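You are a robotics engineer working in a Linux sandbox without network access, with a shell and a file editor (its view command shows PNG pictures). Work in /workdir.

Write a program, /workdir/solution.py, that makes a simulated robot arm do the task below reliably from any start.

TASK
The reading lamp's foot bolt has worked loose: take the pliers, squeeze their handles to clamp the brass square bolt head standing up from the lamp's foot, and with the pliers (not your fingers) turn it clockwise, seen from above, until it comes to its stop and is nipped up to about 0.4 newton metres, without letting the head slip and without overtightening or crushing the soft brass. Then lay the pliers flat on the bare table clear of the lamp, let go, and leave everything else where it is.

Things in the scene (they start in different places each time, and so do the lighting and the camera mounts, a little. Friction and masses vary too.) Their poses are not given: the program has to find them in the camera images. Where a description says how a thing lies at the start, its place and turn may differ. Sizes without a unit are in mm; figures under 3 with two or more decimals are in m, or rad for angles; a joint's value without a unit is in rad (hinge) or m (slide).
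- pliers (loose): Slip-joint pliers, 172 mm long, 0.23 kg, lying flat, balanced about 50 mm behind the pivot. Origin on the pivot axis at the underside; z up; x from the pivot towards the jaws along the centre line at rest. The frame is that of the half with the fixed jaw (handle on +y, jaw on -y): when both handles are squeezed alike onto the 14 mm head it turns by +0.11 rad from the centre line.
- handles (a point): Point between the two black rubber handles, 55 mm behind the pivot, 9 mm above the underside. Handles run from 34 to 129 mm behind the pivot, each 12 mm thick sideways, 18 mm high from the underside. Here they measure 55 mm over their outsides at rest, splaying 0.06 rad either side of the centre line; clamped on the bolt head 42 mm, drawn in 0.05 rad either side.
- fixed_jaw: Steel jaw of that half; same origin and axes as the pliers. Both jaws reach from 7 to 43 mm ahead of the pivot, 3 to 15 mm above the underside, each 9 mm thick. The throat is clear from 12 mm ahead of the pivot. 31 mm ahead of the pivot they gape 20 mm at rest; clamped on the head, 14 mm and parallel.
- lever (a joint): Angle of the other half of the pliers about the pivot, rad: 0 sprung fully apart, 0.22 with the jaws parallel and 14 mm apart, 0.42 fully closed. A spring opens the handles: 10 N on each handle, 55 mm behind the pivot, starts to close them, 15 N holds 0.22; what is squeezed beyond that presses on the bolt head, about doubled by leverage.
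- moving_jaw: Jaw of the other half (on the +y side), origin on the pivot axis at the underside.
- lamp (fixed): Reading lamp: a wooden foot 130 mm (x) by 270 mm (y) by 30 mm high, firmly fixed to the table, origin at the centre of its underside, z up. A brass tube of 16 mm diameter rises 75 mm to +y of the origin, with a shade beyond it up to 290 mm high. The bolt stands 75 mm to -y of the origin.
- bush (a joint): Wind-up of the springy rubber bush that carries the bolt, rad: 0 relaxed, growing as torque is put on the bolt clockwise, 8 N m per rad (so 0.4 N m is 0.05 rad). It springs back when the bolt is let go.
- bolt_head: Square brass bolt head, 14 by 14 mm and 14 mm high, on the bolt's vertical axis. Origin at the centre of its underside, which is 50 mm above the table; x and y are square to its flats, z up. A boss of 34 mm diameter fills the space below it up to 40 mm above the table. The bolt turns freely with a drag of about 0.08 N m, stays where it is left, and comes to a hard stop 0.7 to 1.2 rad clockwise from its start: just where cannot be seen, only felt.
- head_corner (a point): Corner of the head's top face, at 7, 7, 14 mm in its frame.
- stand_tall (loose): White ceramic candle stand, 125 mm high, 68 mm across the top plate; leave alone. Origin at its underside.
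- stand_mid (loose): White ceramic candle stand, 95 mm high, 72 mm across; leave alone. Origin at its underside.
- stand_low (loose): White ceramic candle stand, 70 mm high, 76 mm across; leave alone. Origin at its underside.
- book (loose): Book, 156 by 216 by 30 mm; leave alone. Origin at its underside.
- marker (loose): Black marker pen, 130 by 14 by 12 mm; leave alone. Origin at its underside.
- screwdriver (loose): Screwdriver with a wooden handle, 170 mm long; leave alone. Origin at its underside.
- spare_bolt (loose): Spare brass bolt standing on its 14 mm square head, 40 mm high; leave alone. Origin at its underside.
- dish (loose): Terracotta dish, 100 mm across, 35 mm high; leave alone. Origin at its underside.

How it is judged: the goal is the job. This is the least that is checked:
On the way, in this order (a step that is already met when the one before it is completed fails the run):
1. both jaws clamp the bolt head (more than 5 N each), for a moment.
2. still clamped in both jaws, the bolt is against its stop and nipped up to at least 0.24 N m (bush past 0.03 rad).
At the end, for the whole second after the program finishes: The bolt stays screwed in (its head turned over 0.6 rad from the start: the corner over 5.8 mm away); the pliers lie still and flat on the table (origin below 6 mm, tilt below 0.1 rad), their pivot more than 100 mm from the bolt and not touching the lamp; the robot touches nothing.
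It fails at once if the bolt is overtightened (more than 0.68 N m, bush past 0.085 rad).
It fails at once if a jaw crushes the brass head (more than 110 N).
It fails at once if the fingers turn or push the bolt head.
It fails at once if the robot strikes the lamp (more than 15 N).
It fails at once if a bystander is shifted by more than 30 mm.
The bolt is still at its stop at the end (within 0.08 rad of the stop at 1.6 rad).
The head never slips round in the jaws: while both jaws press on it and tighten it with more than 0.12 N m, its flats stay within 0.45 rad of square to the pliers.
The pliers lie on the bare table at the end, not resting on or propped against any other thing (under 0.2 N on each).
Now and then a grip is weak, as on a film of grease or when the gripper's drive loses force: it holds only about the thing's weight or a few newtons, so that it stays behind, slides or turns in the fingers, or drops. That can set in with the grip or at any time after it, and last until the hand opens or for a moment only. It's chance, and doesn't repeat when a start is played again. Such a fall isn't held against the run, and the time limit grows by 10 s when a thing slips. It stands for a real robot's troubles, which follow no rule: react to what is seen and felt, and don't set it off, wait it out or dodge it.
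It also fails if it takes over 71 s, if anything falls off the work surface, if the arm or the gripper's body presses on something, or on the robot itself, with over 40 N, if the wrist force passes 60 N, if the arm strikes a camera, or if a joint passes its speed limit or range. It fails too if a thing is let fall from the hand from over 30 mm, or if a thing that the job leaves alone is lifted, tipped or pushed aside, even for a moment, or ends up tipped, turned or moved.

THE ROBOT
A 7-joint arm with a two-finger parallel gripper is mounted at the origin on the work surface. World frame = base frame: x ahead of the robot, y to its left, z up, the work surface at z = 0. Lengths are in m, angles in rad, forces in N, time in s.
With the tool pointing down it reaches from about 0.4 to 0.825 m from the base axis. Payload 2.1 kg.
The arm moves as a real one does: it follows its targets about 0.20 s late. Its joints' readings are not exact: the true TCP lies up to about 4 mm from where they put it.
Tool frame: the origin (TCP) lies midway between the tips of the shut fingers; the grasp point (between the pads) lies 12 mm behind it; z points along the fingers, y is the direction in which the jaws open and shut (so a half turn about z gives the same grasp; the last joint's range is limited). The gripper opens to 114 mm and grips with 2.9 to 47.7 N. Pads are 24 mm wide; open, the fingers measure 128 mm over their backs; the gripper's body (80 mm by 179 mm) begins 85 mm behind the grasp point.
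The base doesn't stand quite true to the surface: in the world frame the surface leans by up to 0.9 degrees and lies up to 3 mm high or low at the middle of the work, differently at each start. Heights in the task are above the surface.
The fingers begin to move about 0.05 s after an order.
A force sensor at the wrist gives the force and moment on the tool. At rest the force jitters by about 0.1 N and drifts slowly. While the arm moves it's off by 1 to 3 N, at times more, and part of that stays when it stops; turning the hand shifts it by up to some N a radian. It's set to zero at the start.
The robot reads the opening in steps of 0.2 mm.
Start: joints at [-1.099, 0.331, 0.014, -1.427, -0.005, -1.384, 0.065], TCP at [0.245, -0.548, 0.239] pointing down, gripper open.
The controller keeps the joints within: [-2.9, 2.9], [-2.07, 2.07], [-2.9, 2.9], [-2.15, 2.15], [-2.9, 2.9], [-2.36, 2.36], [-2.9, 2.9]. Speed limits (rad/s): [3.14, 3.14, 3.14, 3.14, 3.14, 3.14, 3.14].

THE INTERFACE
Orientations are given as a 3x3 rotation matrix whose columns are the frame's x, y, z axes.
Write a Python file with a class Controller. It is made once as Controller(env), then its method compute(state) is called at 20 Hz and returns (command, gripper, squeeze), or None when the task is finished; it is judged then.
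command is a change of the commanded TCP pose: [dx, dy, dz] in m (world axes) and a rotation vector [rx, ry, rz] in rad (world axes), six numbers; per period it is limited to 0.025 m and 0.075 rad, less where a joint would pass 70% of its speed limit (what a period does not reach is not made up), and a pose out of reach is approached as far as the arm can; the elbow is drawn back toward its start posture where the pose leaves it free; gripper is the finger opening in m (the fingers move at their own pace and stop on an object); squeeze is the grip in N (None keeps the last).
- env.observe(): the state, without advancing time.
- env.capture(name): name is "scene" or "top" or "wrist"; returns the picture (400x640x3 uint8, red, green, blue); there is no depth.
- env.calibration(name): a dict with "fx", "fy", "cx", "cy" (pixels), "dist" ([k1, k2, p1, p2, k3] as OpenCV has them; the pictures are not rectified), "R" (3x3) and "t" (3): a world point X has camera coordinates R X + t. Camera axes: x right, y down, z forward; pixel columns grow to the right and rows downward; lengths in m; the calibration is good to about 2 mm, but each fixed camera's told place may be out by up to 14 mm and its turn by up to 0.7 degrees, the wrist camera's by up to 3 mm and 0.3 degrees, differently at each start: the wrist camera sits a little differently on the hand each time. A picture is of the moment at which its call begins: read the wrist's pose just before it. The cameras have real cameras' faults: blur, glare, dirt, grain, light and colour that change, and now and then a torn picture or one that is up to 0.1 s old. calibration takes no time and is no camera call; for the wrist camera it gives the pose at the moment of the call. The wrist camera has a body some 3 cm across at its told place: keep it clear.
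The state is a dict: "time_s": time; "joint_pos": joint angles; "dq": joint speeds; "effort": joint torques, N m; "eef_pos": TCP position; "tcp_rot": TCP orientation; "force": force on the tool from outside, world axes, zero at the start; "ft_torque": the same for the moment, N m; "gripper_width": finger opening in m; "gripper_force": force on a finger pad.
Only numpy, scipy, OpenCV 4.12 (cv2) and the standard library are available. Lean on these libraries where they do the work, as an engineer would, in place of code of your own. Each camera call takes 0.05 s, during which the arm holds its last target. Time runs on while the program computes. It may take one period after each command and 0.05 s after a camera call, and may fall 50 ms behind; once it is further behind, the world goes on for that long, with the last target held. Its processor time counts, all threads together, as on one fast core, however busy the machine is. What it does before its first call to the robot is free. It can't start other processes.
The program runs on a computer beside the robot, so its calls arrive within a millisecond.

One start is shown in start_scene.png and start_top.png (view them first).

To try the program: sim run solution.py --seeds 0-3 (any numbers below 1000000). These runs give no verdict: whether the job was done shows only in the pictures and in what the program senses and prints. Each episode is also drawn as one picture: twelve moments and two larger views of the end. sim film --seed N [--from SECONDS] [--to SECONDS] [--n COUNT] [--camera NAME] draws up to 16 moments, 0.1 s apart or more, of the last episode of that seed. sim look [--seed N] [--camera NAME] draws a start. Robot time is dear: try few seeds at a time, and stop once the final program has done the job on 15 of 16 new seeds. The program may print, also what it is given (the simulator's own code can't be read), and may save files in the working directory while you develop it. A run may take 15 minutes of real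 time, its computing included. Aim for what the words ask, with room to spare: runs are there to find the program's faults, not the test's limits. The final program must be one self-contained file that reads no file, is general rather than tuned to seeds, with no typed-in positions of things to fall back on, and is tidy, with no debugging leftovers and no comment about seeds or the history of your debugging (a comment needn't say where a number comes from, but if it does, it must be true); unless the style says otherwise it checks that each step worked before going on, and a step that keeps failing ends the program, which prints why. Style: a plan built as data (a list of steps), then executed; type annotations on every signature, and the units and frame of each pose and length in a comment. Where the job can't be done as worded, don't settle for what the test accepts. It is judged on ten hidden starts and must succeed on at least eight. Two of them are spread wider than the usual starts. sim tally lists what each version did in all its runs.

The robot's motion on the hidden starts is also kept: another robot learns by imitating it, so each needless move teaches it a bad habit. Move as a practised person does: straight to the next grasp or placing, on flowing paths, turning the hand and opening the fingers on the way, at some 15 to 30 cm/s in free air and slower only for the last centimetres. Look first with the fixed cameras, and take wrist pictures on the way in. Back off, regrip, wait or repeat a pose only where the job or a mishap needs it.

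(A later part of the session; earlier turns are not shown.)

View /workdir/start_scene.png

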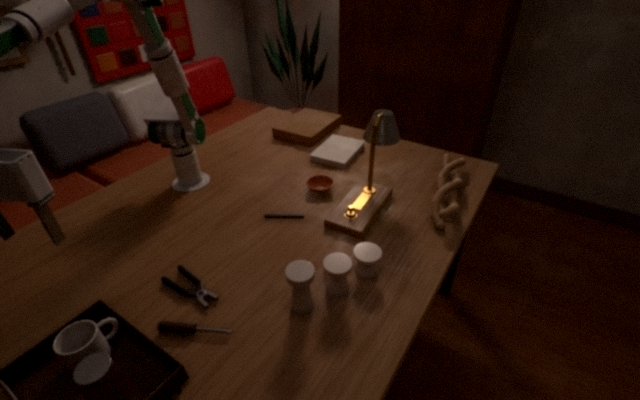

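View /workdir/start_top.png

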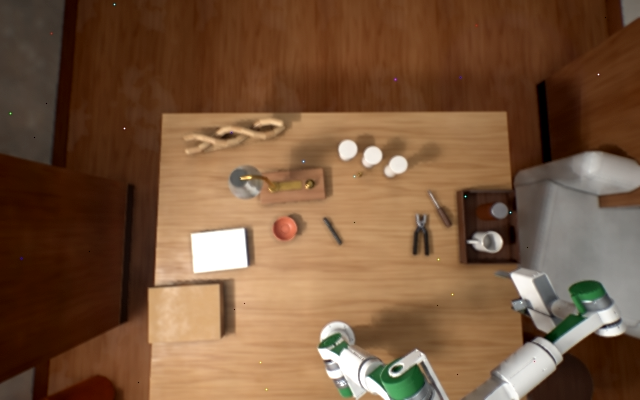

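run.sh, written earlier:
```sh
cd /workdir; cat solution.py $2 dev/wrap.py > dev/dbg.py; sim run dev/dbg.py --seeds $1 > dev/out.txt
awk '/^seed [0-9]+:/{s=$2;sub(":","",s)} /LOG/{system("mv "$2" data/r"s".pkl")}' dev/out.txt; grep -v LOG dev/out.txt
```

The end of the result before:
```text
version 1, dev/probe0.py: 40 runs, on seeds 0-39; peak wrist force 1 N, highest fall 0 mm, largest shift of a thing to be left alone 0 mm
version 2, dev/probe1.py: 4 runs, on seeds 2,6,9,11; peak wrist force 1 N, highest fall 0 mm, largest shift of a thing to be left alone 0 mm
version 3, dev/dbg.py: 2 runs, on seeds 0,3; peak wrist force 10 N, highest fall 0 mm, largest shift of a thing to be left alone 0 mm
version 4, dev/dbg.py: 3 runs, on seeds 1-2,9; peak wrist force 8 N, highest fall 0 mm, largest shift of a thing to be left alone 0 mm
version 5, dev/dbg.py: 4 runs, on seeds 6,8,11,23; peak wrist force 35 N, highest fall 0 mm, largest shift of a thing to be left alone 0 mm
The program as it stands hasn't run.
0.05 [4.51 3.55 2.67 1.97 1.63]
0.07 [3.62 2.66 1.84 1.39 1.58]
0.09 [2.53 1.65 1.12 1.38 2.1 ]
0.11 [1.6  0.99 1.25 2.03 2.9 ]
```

```bash
cd /workdir; PYTHONPATH=dev python3 - <<'E'
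from ed import *
rep("TOOL_TO_HAND =","DEAD_TIME, LAG = 0.10, 0.12  # the arm answers late, then as a first-order lag: s\nTOOL_TO_HAND =")
rep("        self.before = self.sent\n","        self.orders = deque([(-np.inf, self.sent)], 8)  # when (s) each value of sent was ordered\n")
cut("        for target, lasted in","        if not self.in_contact",'''        self.orders.append((self.time - PERIOD, self.sent))
        periods = round(elapsed / PERIOD)
        for ago in np.arange(periods, 0, -1) - 0.5:
            due = [sent for when, sent in self.orders if when < self.time - ago * PERIOD - DEAD_TIME]
            self.expected += (due[-1] - self.expected) * (1 - np.exp(-elapsed / periods / LAG))
''')
rep("self.before, self.sent = self.sent, self.sent + change","before, self.sent = self.sent, self.sent + change")
rep("rotation(self.before)","rotation(before)")
rep("TIP_GAP = 0.0025 ","TIP_GAP = 0.0035 ")
rep("BITE_Z = 0.048 ","BITE_Z = 0.0485 ")
rep("FULL_TURN = 1.33","FULL_TURN = 1.38")
rep("-0.002, 0.006)","-0.003, 0.005)")
cut("            if min(w[2] for w in","                self.note('touch'",'''            if arm.wrench()[2] - arm.wrench(20)[2] > limit + 40 * arm.speed:
                arm.steer(np.r_[arm.goal[:2], arm.pose[2] + 0.0012, arm.goal[3:]])
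''')
rep('''        """Go down to a pose at a speed (m/s), stopping where the hand is borne up by limit (N)."""
        arm = self.arm
''','''        """Go down to a pose at a speed (m/s), or until the hand is borne up by limit (N) beyond
        the sensor's noise, which grows with speed."""
        arm = self.arm
        arm.in_contact = True
''')
rep("            yield arm.tick()\n        arm.in_contact = True\n","            yield arm.tick()\n")
rep("self.lower(above(0.0), TOUCH_SPEED, 4.0)","self.lower(above(0.0), 0.03, 2.5)")
cut("        yield from self.glide(lambda: down + make_pose(z=0.015)","        self.pliers = compose(arm.pose, self.held)\n        self.fallen",'''        yield from self.glide(lambda: down + make_pose(z=0.02), NEAR_SPEED, self.feel_grip)
        yield from self.glide(lambda: down + make_pose(z=0.007), TOUCH_SPEED)
        yield from self.lower(down - make_pose(z=0.015), 0.012, 2.5)
        if arm.pose[2] > down[2] + 0.008:  # drooping jaws touch first and fold up
            yield from self.lower(down - make_pose(z=0.005), 0.012, 6.0)
''')
rep("        if arm.pad_force > 1.0:\n","        if arm.width < OPEN_WIDTH - 0.008:\n")
cut("        self.gripped = compose(invert(arm.pose), self.pliers)","        def closed","\n")
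rep('''no firm hold of the handles")
''','''no firm hold of the handles")
        self.gripped = compose(invert(arm.pose), self.pliers) * [1, 0, 1, 0, 1, 0]  # the pads centre them
        self.held, self.slip = self.gripped.copy(), np.zeros(4)
        self.empty_periods = self.weak_periods = self.odd_pictures = 0
        self.note('held0', self.held)
''')
rep("        if off_line() > 0.03:\n","        if np.linalg.norm((arm.pose - first)[:2]) > 0.03 or abs(arm.pose[3] - first[3]) > 0.3:\n")
rep("            yield from self.rise(above(0.03)[2])\n","            yield from self.rise(above(0.025)[2])\n")
cut("            rise = np.mean(torques[-2:]) - drag","            wanted =",'''            earlier = [t for a, t in zip(angles, torques) if max(0.06, angle - 0.4) < a < angle - 0.15]
            if len(earlier) > 5:
                drag = float(np.clip(np.median(earlier), DRAG_TORQUE - 0.08, DRAG_TORQUE + 0.08))
            rise = np.mean(torques[-2:]) - drag
''')
cut("            turn = 0.5 * (wanted","        self.tight = True",'''            turn = min(0.5 * (wanted / WIND_UP - lead), 0.18 * PERIOD)
            if self.turned < 0.45 and rise < 0.1:  # the stop cannot come yet
                turn = 0.3 * PERIOD
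            elif wanted > 0.02:
                turn = max(turn, 0.001 if lead < 0.012 else 0.0)
            elif wanted > -0.04:
                turn = 0.0
            yield self.comply(max(turn, -0.01))
''')
cut("    def choose_grip","    def clear_at",'''    def choose_grip(self, pliers: Pose) -> Pose:
        """The hand's pose in the pliers frame: upright and centred, unless it must lean along the
        handles or stand to one side of them to miss something."""
        grips = [make_pose(GRIP_X - 0.008 * np.sin(lean), side, TIP_GAP + 0.008 * abs(np.sin(lean)), pitch=lean)
                 for lean in np.arange(-7, 8) * 0.1 for side in np.arange(-3, 4) * 0.006]
        return max(grips, key=lambda grip: min(self.room(compose(pliers, grip)), 0.014)
                   - 0.006 * abs(grip[4]) - 0.5 * abs(grip[1]))

''')
rep("arm.opening, arm.squeeze = OPEN_WIDTH, CARRY_SQUEEZE","arm.opening, arm.squeeze = OPEN_WIDTH + 2 * abs(grip[1]), CARRY_SQUEEZE")
rep("closed, 0.8)","closed, 1.0)")
rep("(0.0375, 0.0425)","(0.0385, 0.043)")
E
sed -i "s/'rel %.2f lean/g[1],'rel %.2f lean/; s/compose(make_pose(\*A.lamp\[:3\],.3),make_pose(-.031))/hand_at_bolt(A.lamp,.3,invert(g))/" dev/t4.py; python3 dev/t4.py | grep -v "lean 0.0"
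bash dev/run.sh 4,10,11,31; python3 dev/show.py 4,10,11,31 grip touch clamped held0; for s in 4 10 11 31; do python3 dev/show.py $s bolt | tail -3; python3 dev/show.py $s turn | tail -24 | awk 'NR%3==0'; done
```

View /workdir/pics/a.png

```text
2 [ 0.61  0.15 -0.26] [0.47 0.38] [ 0.56 -0.18  2.62] 0.64 0.38 0.0 rel 2.95 lean 0.1 room 0.014 okdeg 140 [-0.29 -0.14 -0.03]
6 [ 0.64 -0.01 -0.44] [0.79 0.56] [ 0.64 -0.33  4.61] 0.62 0.42 0.0 rel -1.27 lean 0.6 room 0.015 okdeg 120 [-0.27 -0.15  0.01]
10 [ 0.63  0.13 -0.09] [0.83 0.56] [ 0.53 -0.18  2.51] 0.75 0.49 0.0 rel 2.86 lean 0.1 room 0.020 okdeg 64 [-0.24 -0.15 -0.04]
23 [ 0.52  0.12 -0.26] [0.73 0.5 ] [ 0.63 -0.18  1.57] 0.55 0.39 0.018000000000000002 rel 1.94 lean 0.4 room 0.002 okdeg 124 [-0.25 -0.14 -0.04]
seed 4: ran (27.17 s, 1.17 s of it while the program computed)
  peaks (forces smoothed over 0.04 s; joint_speed as a share of its limit): {'wrist_N': 14.08, 'joint_speed': 0.33}
  printed:
    Bolt turned 1.09 rad and nipped up to 0.39 N m.
    Done.
seed 10: ran (26.33 s, 1.13 s of it while the program computed)
  peaks (forces smoothed over 0.04 s; joint_speed as a share of its limit): {'wrist_N': 12.56, 'joint_speed': 0.49}
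  printed:
    Bolt turned 1.13 rad and nipped up to 0.40 N m.
    Done.
seed 11: ran (27.17 s, 1.27 s of it while the program computed)
  peaks (forces smoothed over 0.04 s; joint_speed as a share of its limit): {'wrist_N': 21.17, 'joint_speed': 0.53}
  printed:
    Bolt turned 0.97 rad and nipped up to 0.38 N m.
    Done.
seed 31: ran (23.64 s, 1.24 s of it while the program computed)
  peaks (forces smoothed over 0.04 s; joint_speed as a share of its limit): {'wrist_N': 5.21, 'joint_speed': 0.31}
  printed:
    Bolt turned 0.88 rad and nipped up to 0.39 N m.
    Done.
seed 4 drawn, picture: /workdir/pics/film_57_4.png
seed 10 drawn, picture: /workdir/pics/film_57_10.png
seed 11 drawn, picture: /workdir/pics/film_57_11.png
seed 31 drawn, picture: /workdir/pics/film_57_31.png
4 run
== 4
1.52 grip [-0.051   0.      0.0035  0.      0.      0.    ] 0.0646
6.92 held0 [ 0.0505 -0.     -0.0052 -0.      0.0027 -0.    ]
14.27 clamped 0.0410 45.8819
24.72 touch [ 0.3366 -0.2211  0.0065 -0.0326 -0.0014  0.0003] [ 0.3365 -0.2218 -0.01   -0.0336 -0.0027 -0.    ]
== 10
1.48 grip [-0.0518  0.      0.0043  0.      0.1     0.    ] 0.0197
6.33 touch [ 0.5809 -0.2126  0.0012  2.4718  0.0994 -0.0021] [ 0.5805 -0.2126  0.0004  2.4728  0.1    -0.    ]
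6.63 held0 [ 0.0518  0.     -0.     -0.     -0.0992  0.    ]
13.53 clamped 0.0406 45.8869
23.93 touch [ 0.3536 -0.1836  0.0032 -0.5697  0.1006 -0.0008] [ 0.3537 -0.1844 -0.0122 -0.57    0.0992  0.    ]
== 11
1.62 grip [-0.051   0.      0.0035  0.      0.      0.    ] 0.0819
6.22 held0 [ 0.0497  0.     -0.0039 -0.      0.0012  0.    ]
15.47 clamped 0.0406 45.8511
24.77 touch [ 0.3435 -0.3305 -0.0012  0.0789  0.0006  0.0024] [ 0.3445 -0.3305 -0.0163  0.0791 -0.0012  0.    ]
== 31
1.59 grip [-0.051   0.      0.0035  0.      0.      0.    ] 0.1154
5.69 held0 [ 0.0532 -0.     -0.0033  0.     -0.0025 -0.    ]
11.79 clamped 0.0408 45.9370
21.24 touch [ 0.3933 -0.341  -0.0018  0.2351  0.0042  0.0017] [ 0.3937 -0.3415 -0.0118  0.2353  0.0025 -0.    ]
10.87 bolt [ 0.6291  0.061  -0.0006  1.0472] 0.9425 0.0538 1.0472 1.6406
11.07 bolt [ 0.6295  0.0608 -0.0002  1.0472] 1.0472 0.3909 1.0472 1.6406
11.22 bolt [0.6296 0.0608 0.0001 1.0472] 1.0123 0.8840 1.0472 1.6406
19.52 turn 1.0716 1.0661 0.3366 0.0643 0.4333 [-0.4682 -0.6643] 0.0410
19.67 turn 1.0751 1.0703 0.3458 0.0643 0.4431 [-1.2248 -0.6359] 0.0410
19.82 turn 1.0784 1.0740 0.3507 0.0643 0.4296 [-2.0664 -0.5705] 0.0412
19.97 turn 1.0820 1.0774 0.3474 0.0643 0.4348 [-3.0213 -0.3528] 0.0412
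20.12 turn 1.0867 1.0811 0.3487 0.0640 0.4373 [-3.4677 -0.1915] 0.0412
20.27 turn 1.0897 1.0848 0.3668 0.0643 0.4624 [-2.7647 -0.0528] 0.0412
20.42 turn 1.0907 1.0880 0.3742 0.0643 0.4808 [-1.7382  0.1555] 0.0412
20.57 turn 1.0907 1.0896 0.3760 0.0646 0.4906 [-0.6896  0.3763] 0.0412
10.33 bolt [ 0.6281  0.1298 -0.0007  0.8378] 0.8727 0.2143 0.8378 1.6406
10.48 bolt [ 0.628   0.1297 -0.0009  0.8378] 0.8378 0.5678 0.8378 1.6406
10.63 bolt [ 0.628   0.1297 -0.0008  0.8727] 0.9774 0.6179 0.8727 1.6406
18.53 turn 1.1008 1.0677 0.1756 0.0930 0.2173 [-1.8587 -2.097 ] 0.0406
18.68 turn 1.1142 1.0872 0.2786 0.0930 0.2873 [-1.601  -2.6898] 0.0406
18.83 turn 1.1194 1.1027 0.3162 0.0930 0.3416 [-1.3971 -2.3768] 0.0406
18.98 turn 1.1245 1.1114 0.3392 0.0936 0.3926 [-0.8291 -3.1213] 0.0406
19.13 turn 1.1285 1.1193 0.3777 0.0930 0.4156 [-0.6643 -3.4282] 0.0406
19.28 turn 1.1315 1.1246 0.3895 0.0930 0.4114 [-0.526  -3.3498] 0.0406
19.43 turn 1.1335 1.1279 0.4032 0.0930 0.4138 [ 0.7493 -2.658 ] 0.0406
19.58 turn 1.1335 1.1301 0.4154 0.0930 0.4151 [ 0.7695 -2.2291] 0.0406
12.03 bolt [ 0.4956 -0.0193 -0.0058  0.6981] 0.6981 0.0683 2.2689 1.6406
12.22 bolt [ 0.4974 -0.0182 -0.0055  0.6981] 0.6981 0.3115 2.2689 1.6406
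12.38 bolt [ 0.498  -0.0177 -0.005   0.6981] 0.6981 0.4539 2.2689 1.6406
19.68 turn 0.9499 0.9169 0.2910 0.1410 0.3426 [-0.1037 -0.165 ] 0.0406
19.82 turn 0.9584 0.9364 0.3528 0.1416 0.4211 [-0.2452 -0.1532] 0.0406
19.98 turn 0.9604 0.9492 0.4050 0.1421 0.4274 [ 0.7503 -0.1015] 0.0406
20.12 turn 0.9634 0.9552 0.4250 0.1425 0.5000 [ 1.2598 -0.0028] 0.0406
20.27 turn 0.9664 0.9592 0.4391 0.1425 0.4875 [1.8517 0.0138] 0.0406
20.43 turn 0.9694 0.9632 0.4373 0.1425 0.4990 [2.4437 0.1031] 0.0406
20.57 turn 0.9704 0.9676 0.4381 0.1425 0.4881 [3.5572 0.2628] 0.0408
20.73 turn 0.9704 0.9690 0.4460 0.1426 0.4748 [3.6554 0.3381] 0.0408
8.59 bolt [0.6768 0.0451 0.0022 1.117 ] 1.1170 0.4294 1.1170 1.6406
8.74 bolt [0.6768 0.0452 0.0028 1.117 ] 1.0821 0.5501 1.1170 1.6406
8.89 bolt [0.6769 0.0453 0.0028 1.117 ] 1.1868 0.7652 1.1170 1.6406
15.24 turn 0.8211 0.7860 0.1203 0.1319 0.0349 [-0.1661 -0.1712] 0.0406
15.39 turn 0.8481 0.8124 0.1525 0.1315 0.1176 [-0.2233 -0.3555] 0.0406
15.54 turn 0.8715 0.8379 0.2702 0.1295 0.2046 [-0.1813 -0.4153] 0.0406
15.69 turn 0.8775 0.8599 0.3620 0.1287 0.2884 [-0.2742 -0.8064] 0.0408
15.84 turn 0.8805 0.8714 0.4071 0.1287 0.3527 [-0.2545 -0.7014] 0.0408
15.99 turn 0.8835 0.8775 0.4417 0.1285 0.3853 [-0.22 -0.87] 0.0408
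16.14 turn 0.8835 0.8808 0.4407 0.1285 0.3984 [-0.2391 -0.8228] 0.0408
16.29 turn 0.8835 0.8820 0.4378 0.1285 0.3810 [-0.2303 -0.6603] 0.0408
```

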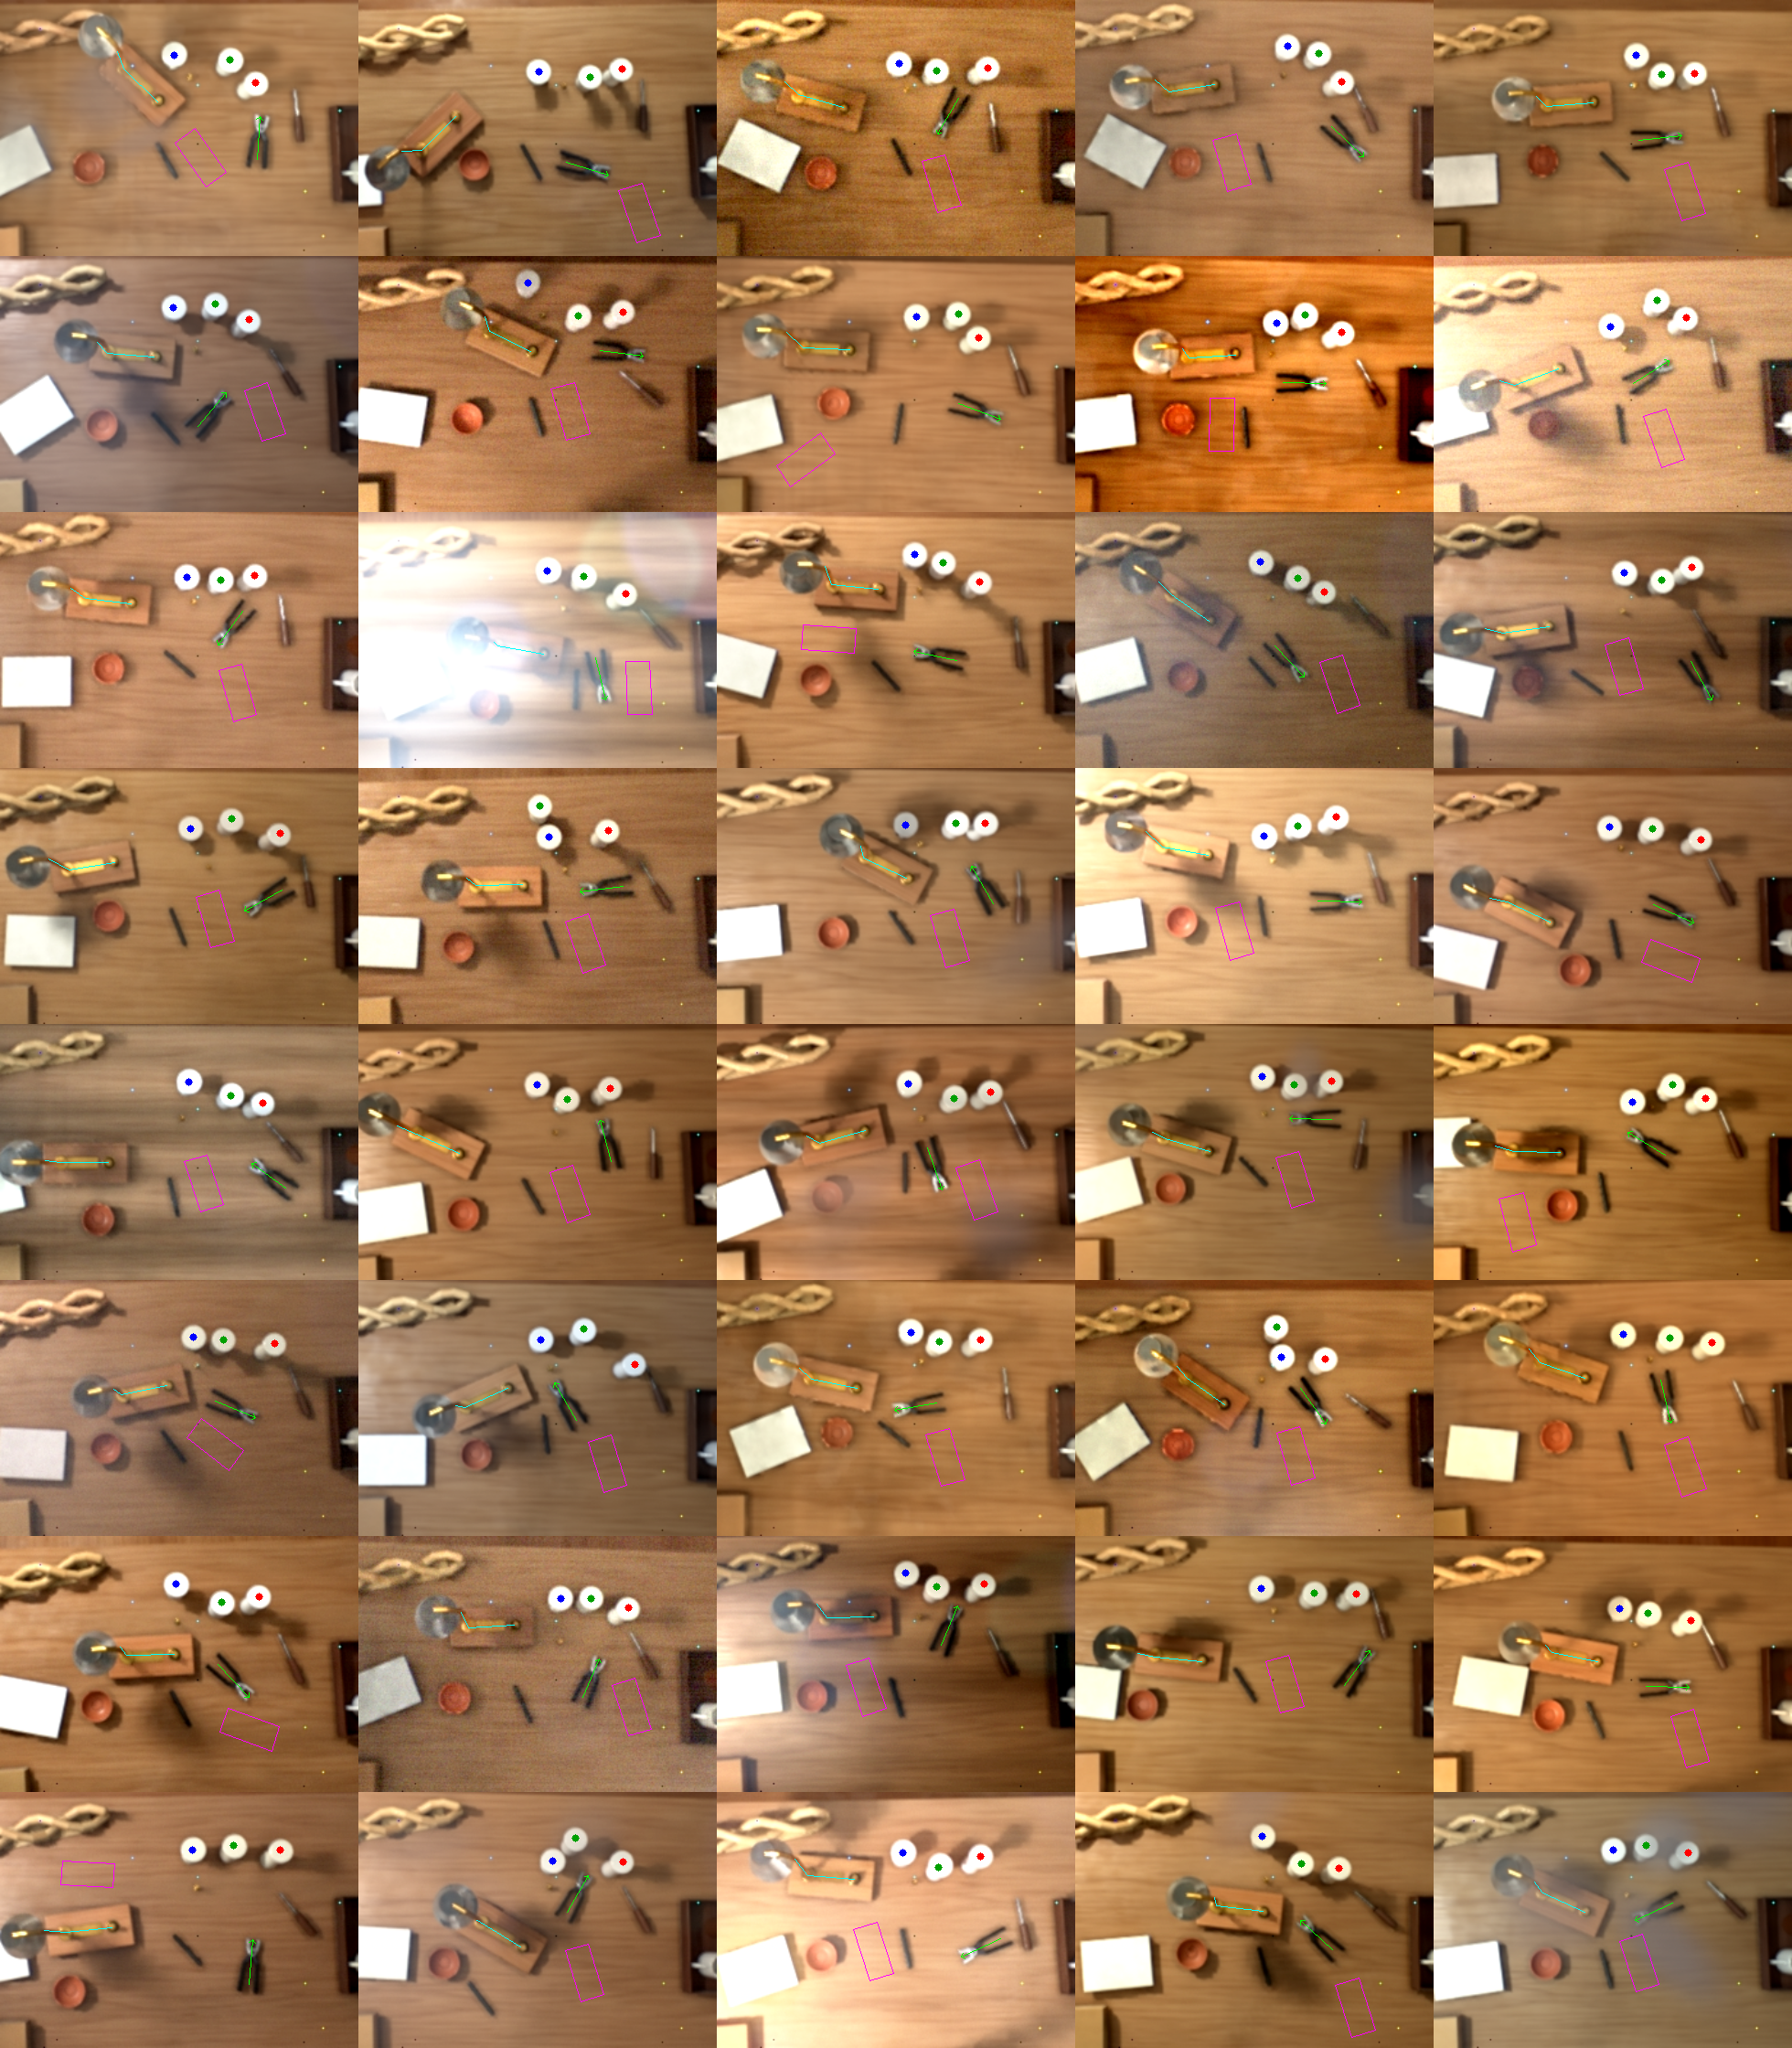

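```bash
cd /workdir; cat > dev/summ.py <<'E'
import pickle,sys,numpy as np,itertools
for seed in sys.argv[1].split(','):
    N,P,L=pickle.load(open(f'data/r{seed}.pkl','rb'));o=[]
    for n,g in itertools.groupby(L,lambda l:l[0]):
        g=list(g);F=np.array([l[1]['force'] for l in g]);o.append('%s %.1fs %.0fN'%(n,g[-1][1]['time_s']-g[0][1]['time_s']+.05,np.linalg.norm(F-F[0]*[1,1,0],axis=1).max()))
    H=np.array([np.r_[n[2],n[3]] for n in N if n[1]=='held'])
    print(seed,' | '.join(o[1:-1]))
    if len(H):print('    held dz %.1f..%.1f match>=%.2f'%(H[:,2].min(),H[:,2].max(),H[:,4].min()),'pl match',[round(n[3][1],2) for n in N if n[1]=='pliers'][-7:],'heading',[round(float(n[5]),2) for n in N if n[1]=='bolt'])
E
python3 dev/summ.py 4,10,11,31; python3 dev/show.py 4 pliers; python3 dev/show.py 4 log 3.5 6.6 | awk 'NR%3==0' | tr -s ' '; python3 dev/show.py 11 log 24.5 25.3| tr -s ' ';python3 dev/show.py 4 log unclamp| tr -s ' '; python3 dev/pics.py 4 4 70
```

View /workdir/pics/a.png

```text
4 reach 5.1s 5N | grip 0.3s 1N | carry 4.3s 5N | seat 2.1s 3N | clamp 0.8s 2N | tighten 6.4s 5N | unclamp 1.1s 3N | lay_down 3.0s 6N | let_go 0.2s 12N | withdraw 1.0s 13N
    held dz -2.9..1.1 match>=0.68 pl match [0.7, 0.89, 0.99, 0.96, 0.93, 0.77, 0.88] heading [1.01, 1.01, 1.08, 1.08, 1.08, 1.05, 1.05, 1.05, 1.05]
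10 reach 4.8s 4N | grip 0.3s 6N | carry 4.0s 6N | seat 2.0s 4N | clamp 0.8s 2N | tighten 6.1s 6N | unclamp 1.1s 3N | lay_down 3.2s 5N | let_go 0.2s 9N | withdraw 0.9s 11N
    held dz -1.9..3.4 match>=0.63 pl match [0.76, 0.86, 0.85, 0.87, 0.79, 0.73, 0.77] heading [0.77, 0.77, 0.77, 0.84, 0.84, 0.87]
11 reach 4.3s 5N | grip 0.3s 1N | carry 6.2s 5N | seat 2.2s 3N | clamp 0.8s 3N | tighten 5.3s 5N | unclamp 1.1s 5N | lay_down 2.9s 5N | let_go 0.2s 16N | withdraw 0.8s 19N
    held dz -3.5..1.2 match>=0.60 pl match [0.82, 0.85, 0.79, 0.79, 0.83, 0.61, 0.71] heading [2.2, 2.27, 2.27, 2.27, 2.27, 2.27, 2.27, 2.27, 2.27, 2.27, 2.27, 2.27]
31 reach 3.8s 3N | grip 0.3s 3N | carry 3.2s 5N | seat 2.0s 4N | clamp 0.8s 2N | tighten 4.5s 5N | unclamp 1.1s 3N | lay_down 3.8s 5N | let_go 0.2s 5N | withdraw 0.9s 3N
    held dz 0.7..7.3 match>=0.78 pl match [0.58, 0.69, 0.7, 0.74, 0.71, 0.65, 0.73] heading [1.19, 1.29, 1.26, 1.12, 1.12, 1.12]
== 4
3.02 pliers 0.4760 [ 0.515  -0.1928 -0.0001  4.7917 -0.      0.    ] 0.7526 0.7823
3.32 pliers 0.5195 [ 0.5141 -0.1936  0.0062  4.796   0.      0.    ] 0.6977 0.6935
3.62 pliers 0.6050 [ 0.516  -0.1897 -0.0054  4.8013 -0.      0.    ] 0.8925 0.7500
3.92 pliers 0.8087 [ 0.5155 -0.1897 -0.0049  4.7986 -0.     -0.    ] 0.9912 0.9194
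4.22 pliers 0.8063 [ 0.5151 -0.1904 -0.0016  4.7898 -0.     -0.    ] 0.9597 1.0000
4.52 pliers 0.8023 [ 0.5151 -0.1904 -0.0002  4.79    0.     -0.    ] 0.9274 1.0000
25.42 pliers 0.7770 [ 0.3874 -0.2242 -0.0005 -0.0273 -0.     -0.    ] 0.7661 1.0000
25.72 pliers 0.7967 [ 0.3873 -0.2243 -0.0008 -0.0246 -0.     -0.    ] 0.8790 1.0000
3.57 reach [ 459.2 -206.2 135.2 -1420.4] [ 1.5 -0. 1.1] [ 0.01 -0.01 -0. ] 69.9 0.0
3.77 reach [ 481.4 -172.9 124.7 -1457.9] [-0.2 1.1 0.3] [ 0.03 -0.01 -0.01] 69.9 0.0
3.92 reach [ 497.6 -154.3 117.2 -1473.9] [-1.2 1.1 -1. ] [ 0.05 -0.01 -0.02] 69.9 0.0
4.12 reach [ 509.7 -142.7 102.1 -1480.5] [ 0.5 0.7 -0.9] [ 0.04 -0.02 -0. ] 69.9 0.0
4.32 reach [ 511.1 -141.6 76.5 -1484.5] [ 0.1 -0.1 -2.5] [ 0.04 -0. -0.01] 69.9 0.0
4.47 reach [ 510.2 -141.4 59.1 -1486.9] [-0.5 1. -0.6] [ 0.03 0.01 -0.01] 69.9 0.0
4.67 reach [ 510. -141.7 38.6 -1492.6] [ 0.6 1.2 -0.5] [ 0.02 0. -0.01] 69.9 0.0
4.82 reach [ 510.6 -141.1 29. -1492.6] [0.5 0.2 1.3] [ 0.02 -0. -0. ] 69.9 0.0
4.97 reach [ 510.9 -140.3 21. -1493.1] [-0.7 1.1 -0.2] [ 0.02 0. -0. ] 69.9 0.0
5.12 reach [ 511. -140. 15. -1492.6] [ 0.2 0.7 -0.6] [ 0.02 0.01 -0.01] 69.9 0.0
5.27 reach [ 511. -139.9 10.3 -1492.4] [0.6 0.4 0.2] [ 0.02 -0. -0. ] 69.9 0.0
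5.42 reach [ 511. -139.9 6.9 -1492.3] [-0.1 1.1 -0.2] [ 0.03 -0. -0.01] 69.9 0.0
5.57 reach [ 510.8 -139.9 5.4 -1492.3] [0.3 1. 0.3] [ 0.02 -0. -0.01] 69.9 0.0
5.72 reach [ 510.2 -139.8 4.7 -1492.3] [0.2 0.6 0.4] [ 0.03 -0. -0.01] 69.9 0.0
5.87 reach [ 509.9 -139.7 4.4 -1492.2] [0.3 0.8 1.1] [ 0.03 0.01 -0.01] 69.9 0.6
6.02 reach [ 509.9 -139.7 4.4 -1492.3] [0.2 0.9 1. ] [ 0.03 0.02 -0.01] 69.9 0.5
6.17 reach [ 509.9 -139.7 4.4 -1492.4] [ 0. 1. -0.1] [ 0.03 0.01 -0. ] 69.9 0.1
6.32 reach [ 510.2 -139.8 4.6 -1492.4] [-0.1 0.6 0.1] [ 0.03 -0. -0.01] 69.9 0.0
6.47 reach [ 510.6 -139.9 4.8 -1492.4] [-0.1 0.5 -0.1] [0.02 0.01 0. ] 69.9 0.0
== 11
24.52 lay_down [ 343.9 -330.4 1.2 78.7] [ 0.9 0.7 -2. ] [ 0.01 -0. 0. ] 53.3 9.1
24.57 lay_down [ 343.9 -330.4 0.5 78.9] [ 0.8 0.1 -2.1] [ 0.01 -0. 0. ] 53.3 9.1
24.62 lay_down [ 343.8 -330.4 -0.1 79.1] [ 0.6 0.3 -2.2] [ 0.01 -0.01 0. ] 53.3 9.1
24.68 lay_down [ 343.7 -330.5 -0.6 79. ] [ 0.2 0.5 -0.8] [ 0.01 0.02 -0. ] 53.3 9.1
24.73 lay_down [ 343.6 -330.5 -1. 79. ] [-0.1 0.5 0.6] [0. 0. 0.] 53.3 9.0
24.77 let_go [ 343.5 -330.5 -1.2 78.9] [0.6 0.9 3.6] [ 0. -0. -0.01] 53.3 8.8
24.82 let_go [ 343.5 -330.4 -1.3 79. ] [0.5 0.9 6.1] [-0.05 0.02 -0.02] 53.3 8.7
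24.88 let_go [ 343.5 -329.5 -1.7 80.3] [0.2 1.1 4.3] [ 0.37 -0.02 -0. ] 56.1 2.8
24.93 let_go [ 343.4 -326.9 -1.6 79.8] [-2.4 6.7 14.7] [ 0.84 0.53 -0.11] 61.6 7.3
24.98 withdraw [ 343. -324.4 -1.4 81.4] [-2.4 12. 18.5] [ 1.86 0.34 -0.01] 66.7 9.1
25.02 withdraw [ 343. -323.4 -1.3 80.6] [-1.8 11.9 18.4] [ 1.89 0.53 -0.06] 68.8 9.1
25.07 withdraw [ 343. -323. -1.3 81.4] [-1.7 10.7 15.8] [ 1.73 0.59 -0.07] 69.6 8.0
25.12 withdraw [ 342.9 -322.9 -1.2 82.2] [-1.2 8.9 10.3] [ 1.55 0.46 -0.04] 69.7 5.2
25.18 withdraw [ 344.6 -327.5 -0.8 86.6] [ 1.2 -0.7 0.7] [ 0.02 0.04 -0. ] 69.9 0.0
25.23 withdraw [ 343.5 -328.9 0.5 88.4] [1.2 0.1 0.6] [ 0.02 -0.01 -0. ] 69.9 0.0
25.27 withdraw [ 341.4 -328. 3. 78. ] [ 0.5 -0.8 -0. ] [ 0. 0.02 -0.03] 69.9 0.0
== 4
20.62 unclamp [546.8 64.6 53.8 -38.5] [ 2.4 -0.3 -2.8] [ 0.12 -0.04 0.45] 41.2 45.9
20.67 unclamp [546.8 64.6 53.8 -38.8] [ 2.3 -0.1 -2.8] [ 0.13 -0.04 0.46] 41.2 45.9
20.72 unclamp [546.8 64.6 53.8 -38.9] [ 2.3 -0.3 -2.8] [ 0.13 -0.03 0.46] 41.2 45.9
20.77 unclamp [547.1 64.8 53.7 -41.5] [ 2.1 0.1 -2.9] [ 0.2 -0.03 0.34] 42.5 31.7
20.82 unclamp [547.2 65. 53.7 -43.6] [ 2. 0.1 -2.6] [ 0.21 -0.02 0.23] 43.7 24.2
20.87 unclamp [547.4 65.1 53.7 -44.6] [ 2.2 0.2 -2.4] [ 0.24 -0.02 0.15] 44.6 18.7
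20.92 unclamp [547.6 64.9 53.7 -44.6] [ 1.6 -0.2 -2.4] [ 0.19 -0.03 0.11] 45.7 16.8
20.97 unclamp [547.9 64.5 53.7 -44.6] [ 2.2 -0.1 -2.2] [ 0.15 -0.04 0.09] 46.9 15.2
21.02 unclamp [548.2 64.2 53.8 -44.5] [ 1.7 -0.3 -2.2] [ 0.1 -0.05 0.06] 48.0 12.8
21.07 unclamp [548.3 63.9 53.9 -44.2] [ 1.7 -0.5 -2. ] [ 0.03 -0.05 0.04] 49.3 11.3
21.12 unclamp [548.2 63.6 53.9 -44.1] [ 1.6 -0.7 -2.1] [-0.01 -0.04 0.01] 50.5 10.5
21.17 unclamp [547.7 63.5 54. -43.8] [ 1.2 -0.6 -1.9] [-0.01 -0.05 0.02] 51.6 10.0
21.22 unclamp [547.1 63.4 54. -43.3] [ 1.9 -0.6 -2.1] [-0.02 -0.05 0.02] 52.7 9.6
21.27 unclamp [546.4 63.4 54. -42.7] [ 1.5 -0.5 -1.7] [-0.02 -0.04 0.02] 53.1 9.5
21.32 unclamp [546.3 63.6 53.8 -42.1] [ 2. -0.7 -1.8] [-0.02 -0.05 0.02] 53.1 9.4
21.37 unclamp [546.2 63.8 53.8 -41.5] [ 1.7 -0.5 -1.9] [-0. -0.04 0.01] 53.1 9.4
21.42 unclamp [546.3 64. 53.8 -41. ] [ 2. -0.6 -2.1] [-0. -0.06 0.01] 53.3 9.4
21.47 unclamp [546.4 64.1 54. -40.6] [ 2. -0.7 -1.9] [-0. -0.06 0.02] 53.3 9.4
21.52 unclamp [546.6 64.2 54.5 -40.1] [ 1.7 -0.4 -2. ] [ 0. -0.06 0.02] 53.3 9.4
21.57 unclamp [546.5 64.3 55.3 -39.7] [ 1.3 -0.5 -2. ] [ 0. -0.06 0.02] 53.3 9.4
21.62 unclamp [546.1 64.3 56.4 -39.3] [ 1.6 -0.8 -2.3] [ 0. -0.07 0.02] 53.3 9.4
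21.67 unclamp [545.3 64.1 58.1 -39. ] [ 2.2 -0.1 -2.4] [ 0.01 -0.06 0.02] 53.3 9.4
```

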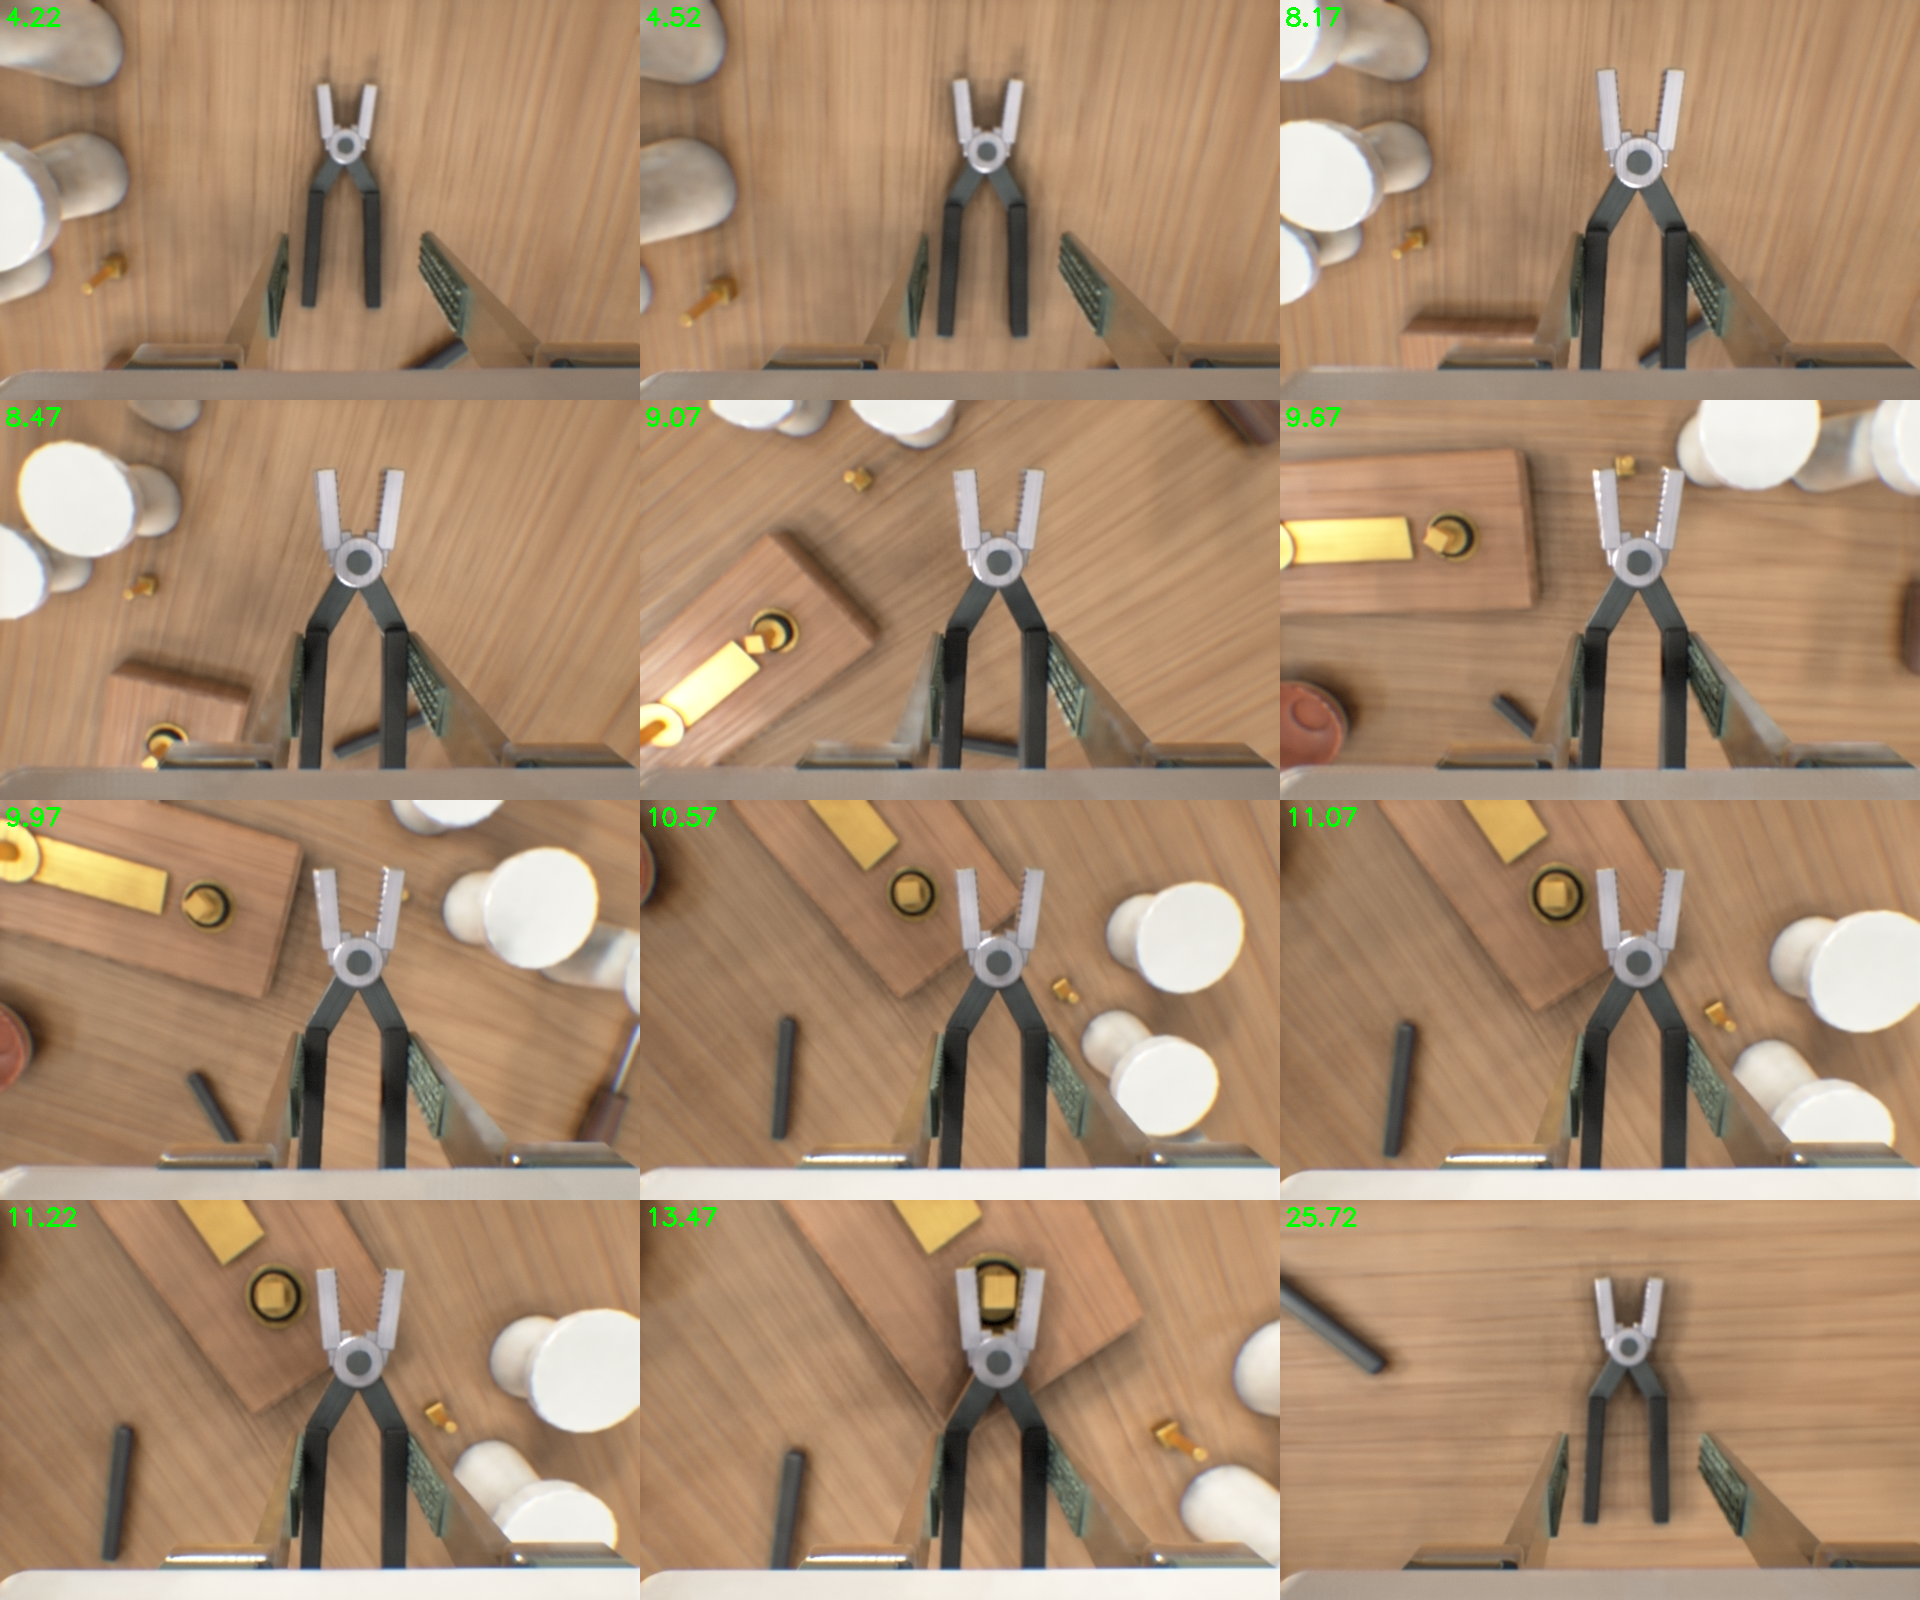

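```bash
cd /workdir; PYTHONPATH=dev python3 - <<'E'
from ed import *
rep("TIP_GAP = 0.0035 ","TIP_GAP = 0.0045 ")
rep("view.visible[-30:] = 0","view.visible[-45:] = 0")
rep("(0.28 if self.arm.speed > 0.05 else 0.12)","np.interp(self.arm.speed, [0.04, 0.2], [0.12, 0.28])")
cut("        end = arm.time + abs(arm.pose[2] - target[2])","    def comply",'''        end = arm.time + abs(arm.goal[2] - target[2]) / speed + 0.6
        while arm.pose[2] > target[2] + 0.0008 and arm.time < end:
            free = arm.wrench(20)[2]
            if arm.wrench()[2] - free > limit + 40 * arm.speed:
                self.note('touch', arm.pose, target)
                arm.steer(np.r_[arm.goal[:2], arm.pose[2] + 0.0015, arm.goal[3:]])
                yield from self.settle(lambda: arm.goal, lambda: arm.wrench()[2] - free < 2.0, 0.35)
                return
            arm.advance(target, speed)
            yield arm.tick()

''')
rep("limit: float, watch: Callable[[], None] = ignore) -> Action:\n        \"\"\"Go down","limit: float) -> Action:\n        \"\"\"Go down")
rep("abs(arm.width - width) > 0.002","not -0.002 < arm.width - width < 0.0035")
E
cat > dev/inject.py <<'E'

_B=Controller
# pliers' start position -> (step, delay, kind)
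_F={(.49,-.11):('carry',1.3,'drop'),(.44,-.14):('tighten',2.,'weak'),(.36,-.32):('unclamp',.6,'drop'),(.5,-.24):('tighten',1.5,'drop'),
    (.55,-.19):('grip',0,'weak'),(.58,-.25):('carry',1.5,'weak'),(.5,-.3):('tighten',2.2,'blip'),(.46,-.32):('seat',.1,'drop')}
class Controller(_B):
    f=None;t0=None;over=False
    def compute(s,st):
        c=super().compute(st)
        if c is None:return c
        if s.f is None:s.f=_F[min(_F,key=lambda k:np.linalg.norm(s.job.pliers[:2]-k))];print('inject',s.f)
        if s.t0 is None and s.commands.gi_yieldfrom.__name__==s.f[0]:s.t0=st['time_s']+s.f[1]
        if s.t0 and st['time_s']>=s.t0 and not s.over:
            if s.f[2]=='drop':s.over=st['time_s']>s.t0+.2;return c[0],.075,c[2]
            s.over=c[1]>.06 or s.f[2]=='blip' and st['time_s']>s.t0+.3
            return c[0],c[1],2.9
        return c
E
bash dev/run.sh 12-18,20 dev/inject.py; python3 dev/summ.py 12,13,14,15,16,17,18,20
```

```text
seed 12: ran (30.88 s, 1.43 s of it while the program computed)
  peaks (forces smoothed over 0.04 s; joint_speed as a share of its limit): {'wrist_N': 6.93, 'joint_speed': 0.48}
  printed:
    inject ('carry', 1.3, 'drop')
    8.0 s, carry the pliers to the bolt: the grip is weak.
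    8.4 s, lay the pliers down: the pliers have left the fingers.
    Bolt turned 1.19 rad and nipped up to 0.41 N m.
    Done.
seed 13: ran (41.1 s, 1.5 s of it while the program computed)
  peaks (forces smoothed over 0.04 s; joint_speed as a share of its limit): {'wrist_N': 6.89, 'joint_speed': 0.38}
  printed:
    inject ('tighten', 2.0, 'weak')
    15.9 s, turn and nip up the bolt: the clamp gave way.
    16.1 s, clamp the head: the pliers have left the fingers.
    Bolt turned 1.43 rad and nipped up to 0.39 N m.
    Done.
seed 14: ran (30.53 s, 1.43 s of it while the program computed)
  peaks (forces smoothed over 0.04 s; joint_speed as a share of its limit): {'wrist_N': 5.83, 'joint_speed': 0.5}
  printed:
    inject ('unclamp', 0.6, 'drop')
    Bolt turned 0.97 rad and nipped up to 0.39 N m.
    20.7 s, lay the pliers down: the pliers have left the fingers.
    Done.
seed 15: stopped at 38.63 s: the program stopped with an error, or used up its computing time (38.63 s, 1.43 s of it while the program computed)
  peaks (forces smoothed over 0.04 s; joint_speed as a share of its limit): {'wrist_N': 6.17, 'joint_speed': 0.38}
  printed:
    Traceback (most recent call last):
      File "/workdir/dev/dbg.py", line 1267, in compute
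    OSError: [Errno 27] File too large
    inject ('tighten', 1.5, 'drop')
    15.3 s, turn and nip up the bolt: the clamp gave way.
    15.6 s, clamp the head: the grip is weak.
    15.8 s, take the jaws off the head: the pliers have left the fingers.
    27.3 s, clamp the head: the jaws are not on the head's flats.
    33.0 s, clamp the head: the jaws are not on the head's flats.
    38.6 s, clamp the head: the jaws are not on the head's flats.
    Giving up: this step keeps failing.
seed 16: ran (27.09 s, 1.19 s of it while the program computed)
  peaks (forces smoothed over 0.04 s; joint_speed as a share of its limit): {'wrist_N': 8.14, 'joint_speed': 0.29}
  printed:
    inject ('grip', 0, 'weak')
    6.7 s, grip the handles: the fingers have no firm hold of the handles.
    Bolt turned 1.17 rad and nipped up to 0.40 N m.
    Done.
seed 17: ran (31.25 s, 1.25 s of it while the program computed)
  peaks (forces smoothed over 0.04 s; joint_speed as a share of its limit): {'wrist_N': 8.06, 'joint_speed': 0.18}
  printed:
    inject ('carry', 1.5, 'weak')
    7.5 s, carry the pliers to the bolt: the grip is weak.
    Bolt turned 1.35 rad and nipped up to 0.38 N m.
    Done.
seed 18: ran (32.82 s, 1.32 s of it while the program computed)
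  peaks (forces smoothed over 0.04 s; joint_speed as a share of its limit): {'wrist_N': 6.84, 'joint_speed': 0.36}
  printed:
    inject ('tighten', 2.2, 'blip')
    14.3 s, turn and nip up the bolt: the clamp gave way.
    14.5 s, clamp the head: the pliers have left the fingers.
    Bolt turned 0.86 rad and nipped up to 0.40 N m.
    Done.
seed 20: ran (32.47 s, 1.47 s of it while the program computed)
  peaks (forces smoothed over 0.04 s; joint_speed as a share of its limit): {'wrist_N': 6.97, 'joint_speed': 0.32}
  printed:
    inject ('seat', 0.1, 'drop')
    10.3 s, seat the jaws round the head: the grip is weak.
    10.7 s, take the jaws off the head: the pliers have left the fingers.
    Bolt turned 1.13 rad and nipped up to 0.40 N m.
    Done.
seed 12 drawn, picture: /workdir/pics/film_65_12.png
seed 13 drawn, picture: /workdir/pics/film_65_13.png
seed 14 drawn, picture: /workdir/pics/film_65_14.png
seed 15 drawn, picture: /workdir/pics/film_65_15.png
seed 16 drawn, picture: /workdir/pics/film_65_16.png
seed 17 drawn, picture: /workdir/pics/film_65_17.png
seed 18 drawn, picture: /workdir/pics/film_65_18.png
seed 20 drawn, picture: /workdir/pics/film_65_20.png
8 run
12 reach 4.5s 4N | grip 0.3s 1N | carry 1.6s 3N | lay_down 0.4s 3N | search 0.7s 5N | reach 2.9s 2N | grip 0.3s 1N | carry 2.5s 4N | seat 2.0s 4N | clamp 0.8s 3N | tighten 6.3s 5N | unclamp 1.1s 6N | lay_down 3.4s 8N | let_go 0.2s 7N | withdraw 0.9s 2N
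    held dz -2.5..1.0 match>=0.58 pl match [0.9, 0.85, 0.82, 0.77, 0.66, 0.71, 0.73] heading [1.57, 1.05, 1.05, 1.08, 1.08, 1.05, 1.05]
13 reach 4.4s 4N | grip 0.3s 1N | carry 4.6s 5N | seat 2.1s 5N | clamp 0.8s 3N | tighten 2.0s 4N | clamp 0.1s 3N | search 1.0s 3N | reach 4.9s 3N | grip 0.9s 6N | carry 2.2s 6N | seat 2.0s 4N | clamp 0.8s 5N | tighten 5.7s 10N | unclamp 1.2s 4N | lay_down 3.7s 8N | let_go 0.2s 6N | withdraw 0.9s 2N
    held dz -3.4..1.7 match>=0.48 pl match [0.59, 0.85, 0.64, 0.68, 0.75, 0.73, 0.76] heading [0.73, 0.77, 0.77, 0.77, 0.77, 0.77, 0.77, 0.8, 0.8, 0.35, 0.38, 0.38, 0.38, 0.38]
14 reach 3.4s 4N | grip 0.3s 2N | carry 6.1s 6N | seat 2.0s 4N | clamp 0.8s 5N | tighten 5.1s 5N | unclamp 1.1s 3N | lay_down 0.2s 2N | search 0.9s 3N | reach 2.5s 3N | grip 0.9s 3N | lay_down 3.0s 6N | let_go 0.2s 6N | withdraw 0.9s 2N
    held dz -4.3..1.8 match>=0.70 pl match [0.93, 0.95, 0.91, 0.93, 0.89, 0.9, 0.92] heading [2.41, 2.41, 2.41, 2.37, 2.37, 2.37, 2.37, 2.34]
mv: missing destination file operand after 'data/r15.pkl'
Try 'mv --help' for more information.
Traceback (most recent call last):
  File "/workdir/dev/summ.py", line 3, in <module>
    N,P,L=pickle.load(open(f'data/r{seed}.pkl','rb'));o=[]
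                      ~~~~^^^^^^^^^^^^^^^^^^^^^^^^^^
FileNotFoundError: [Errno 2] No such file or directory: 'data/r15.pkl'
```

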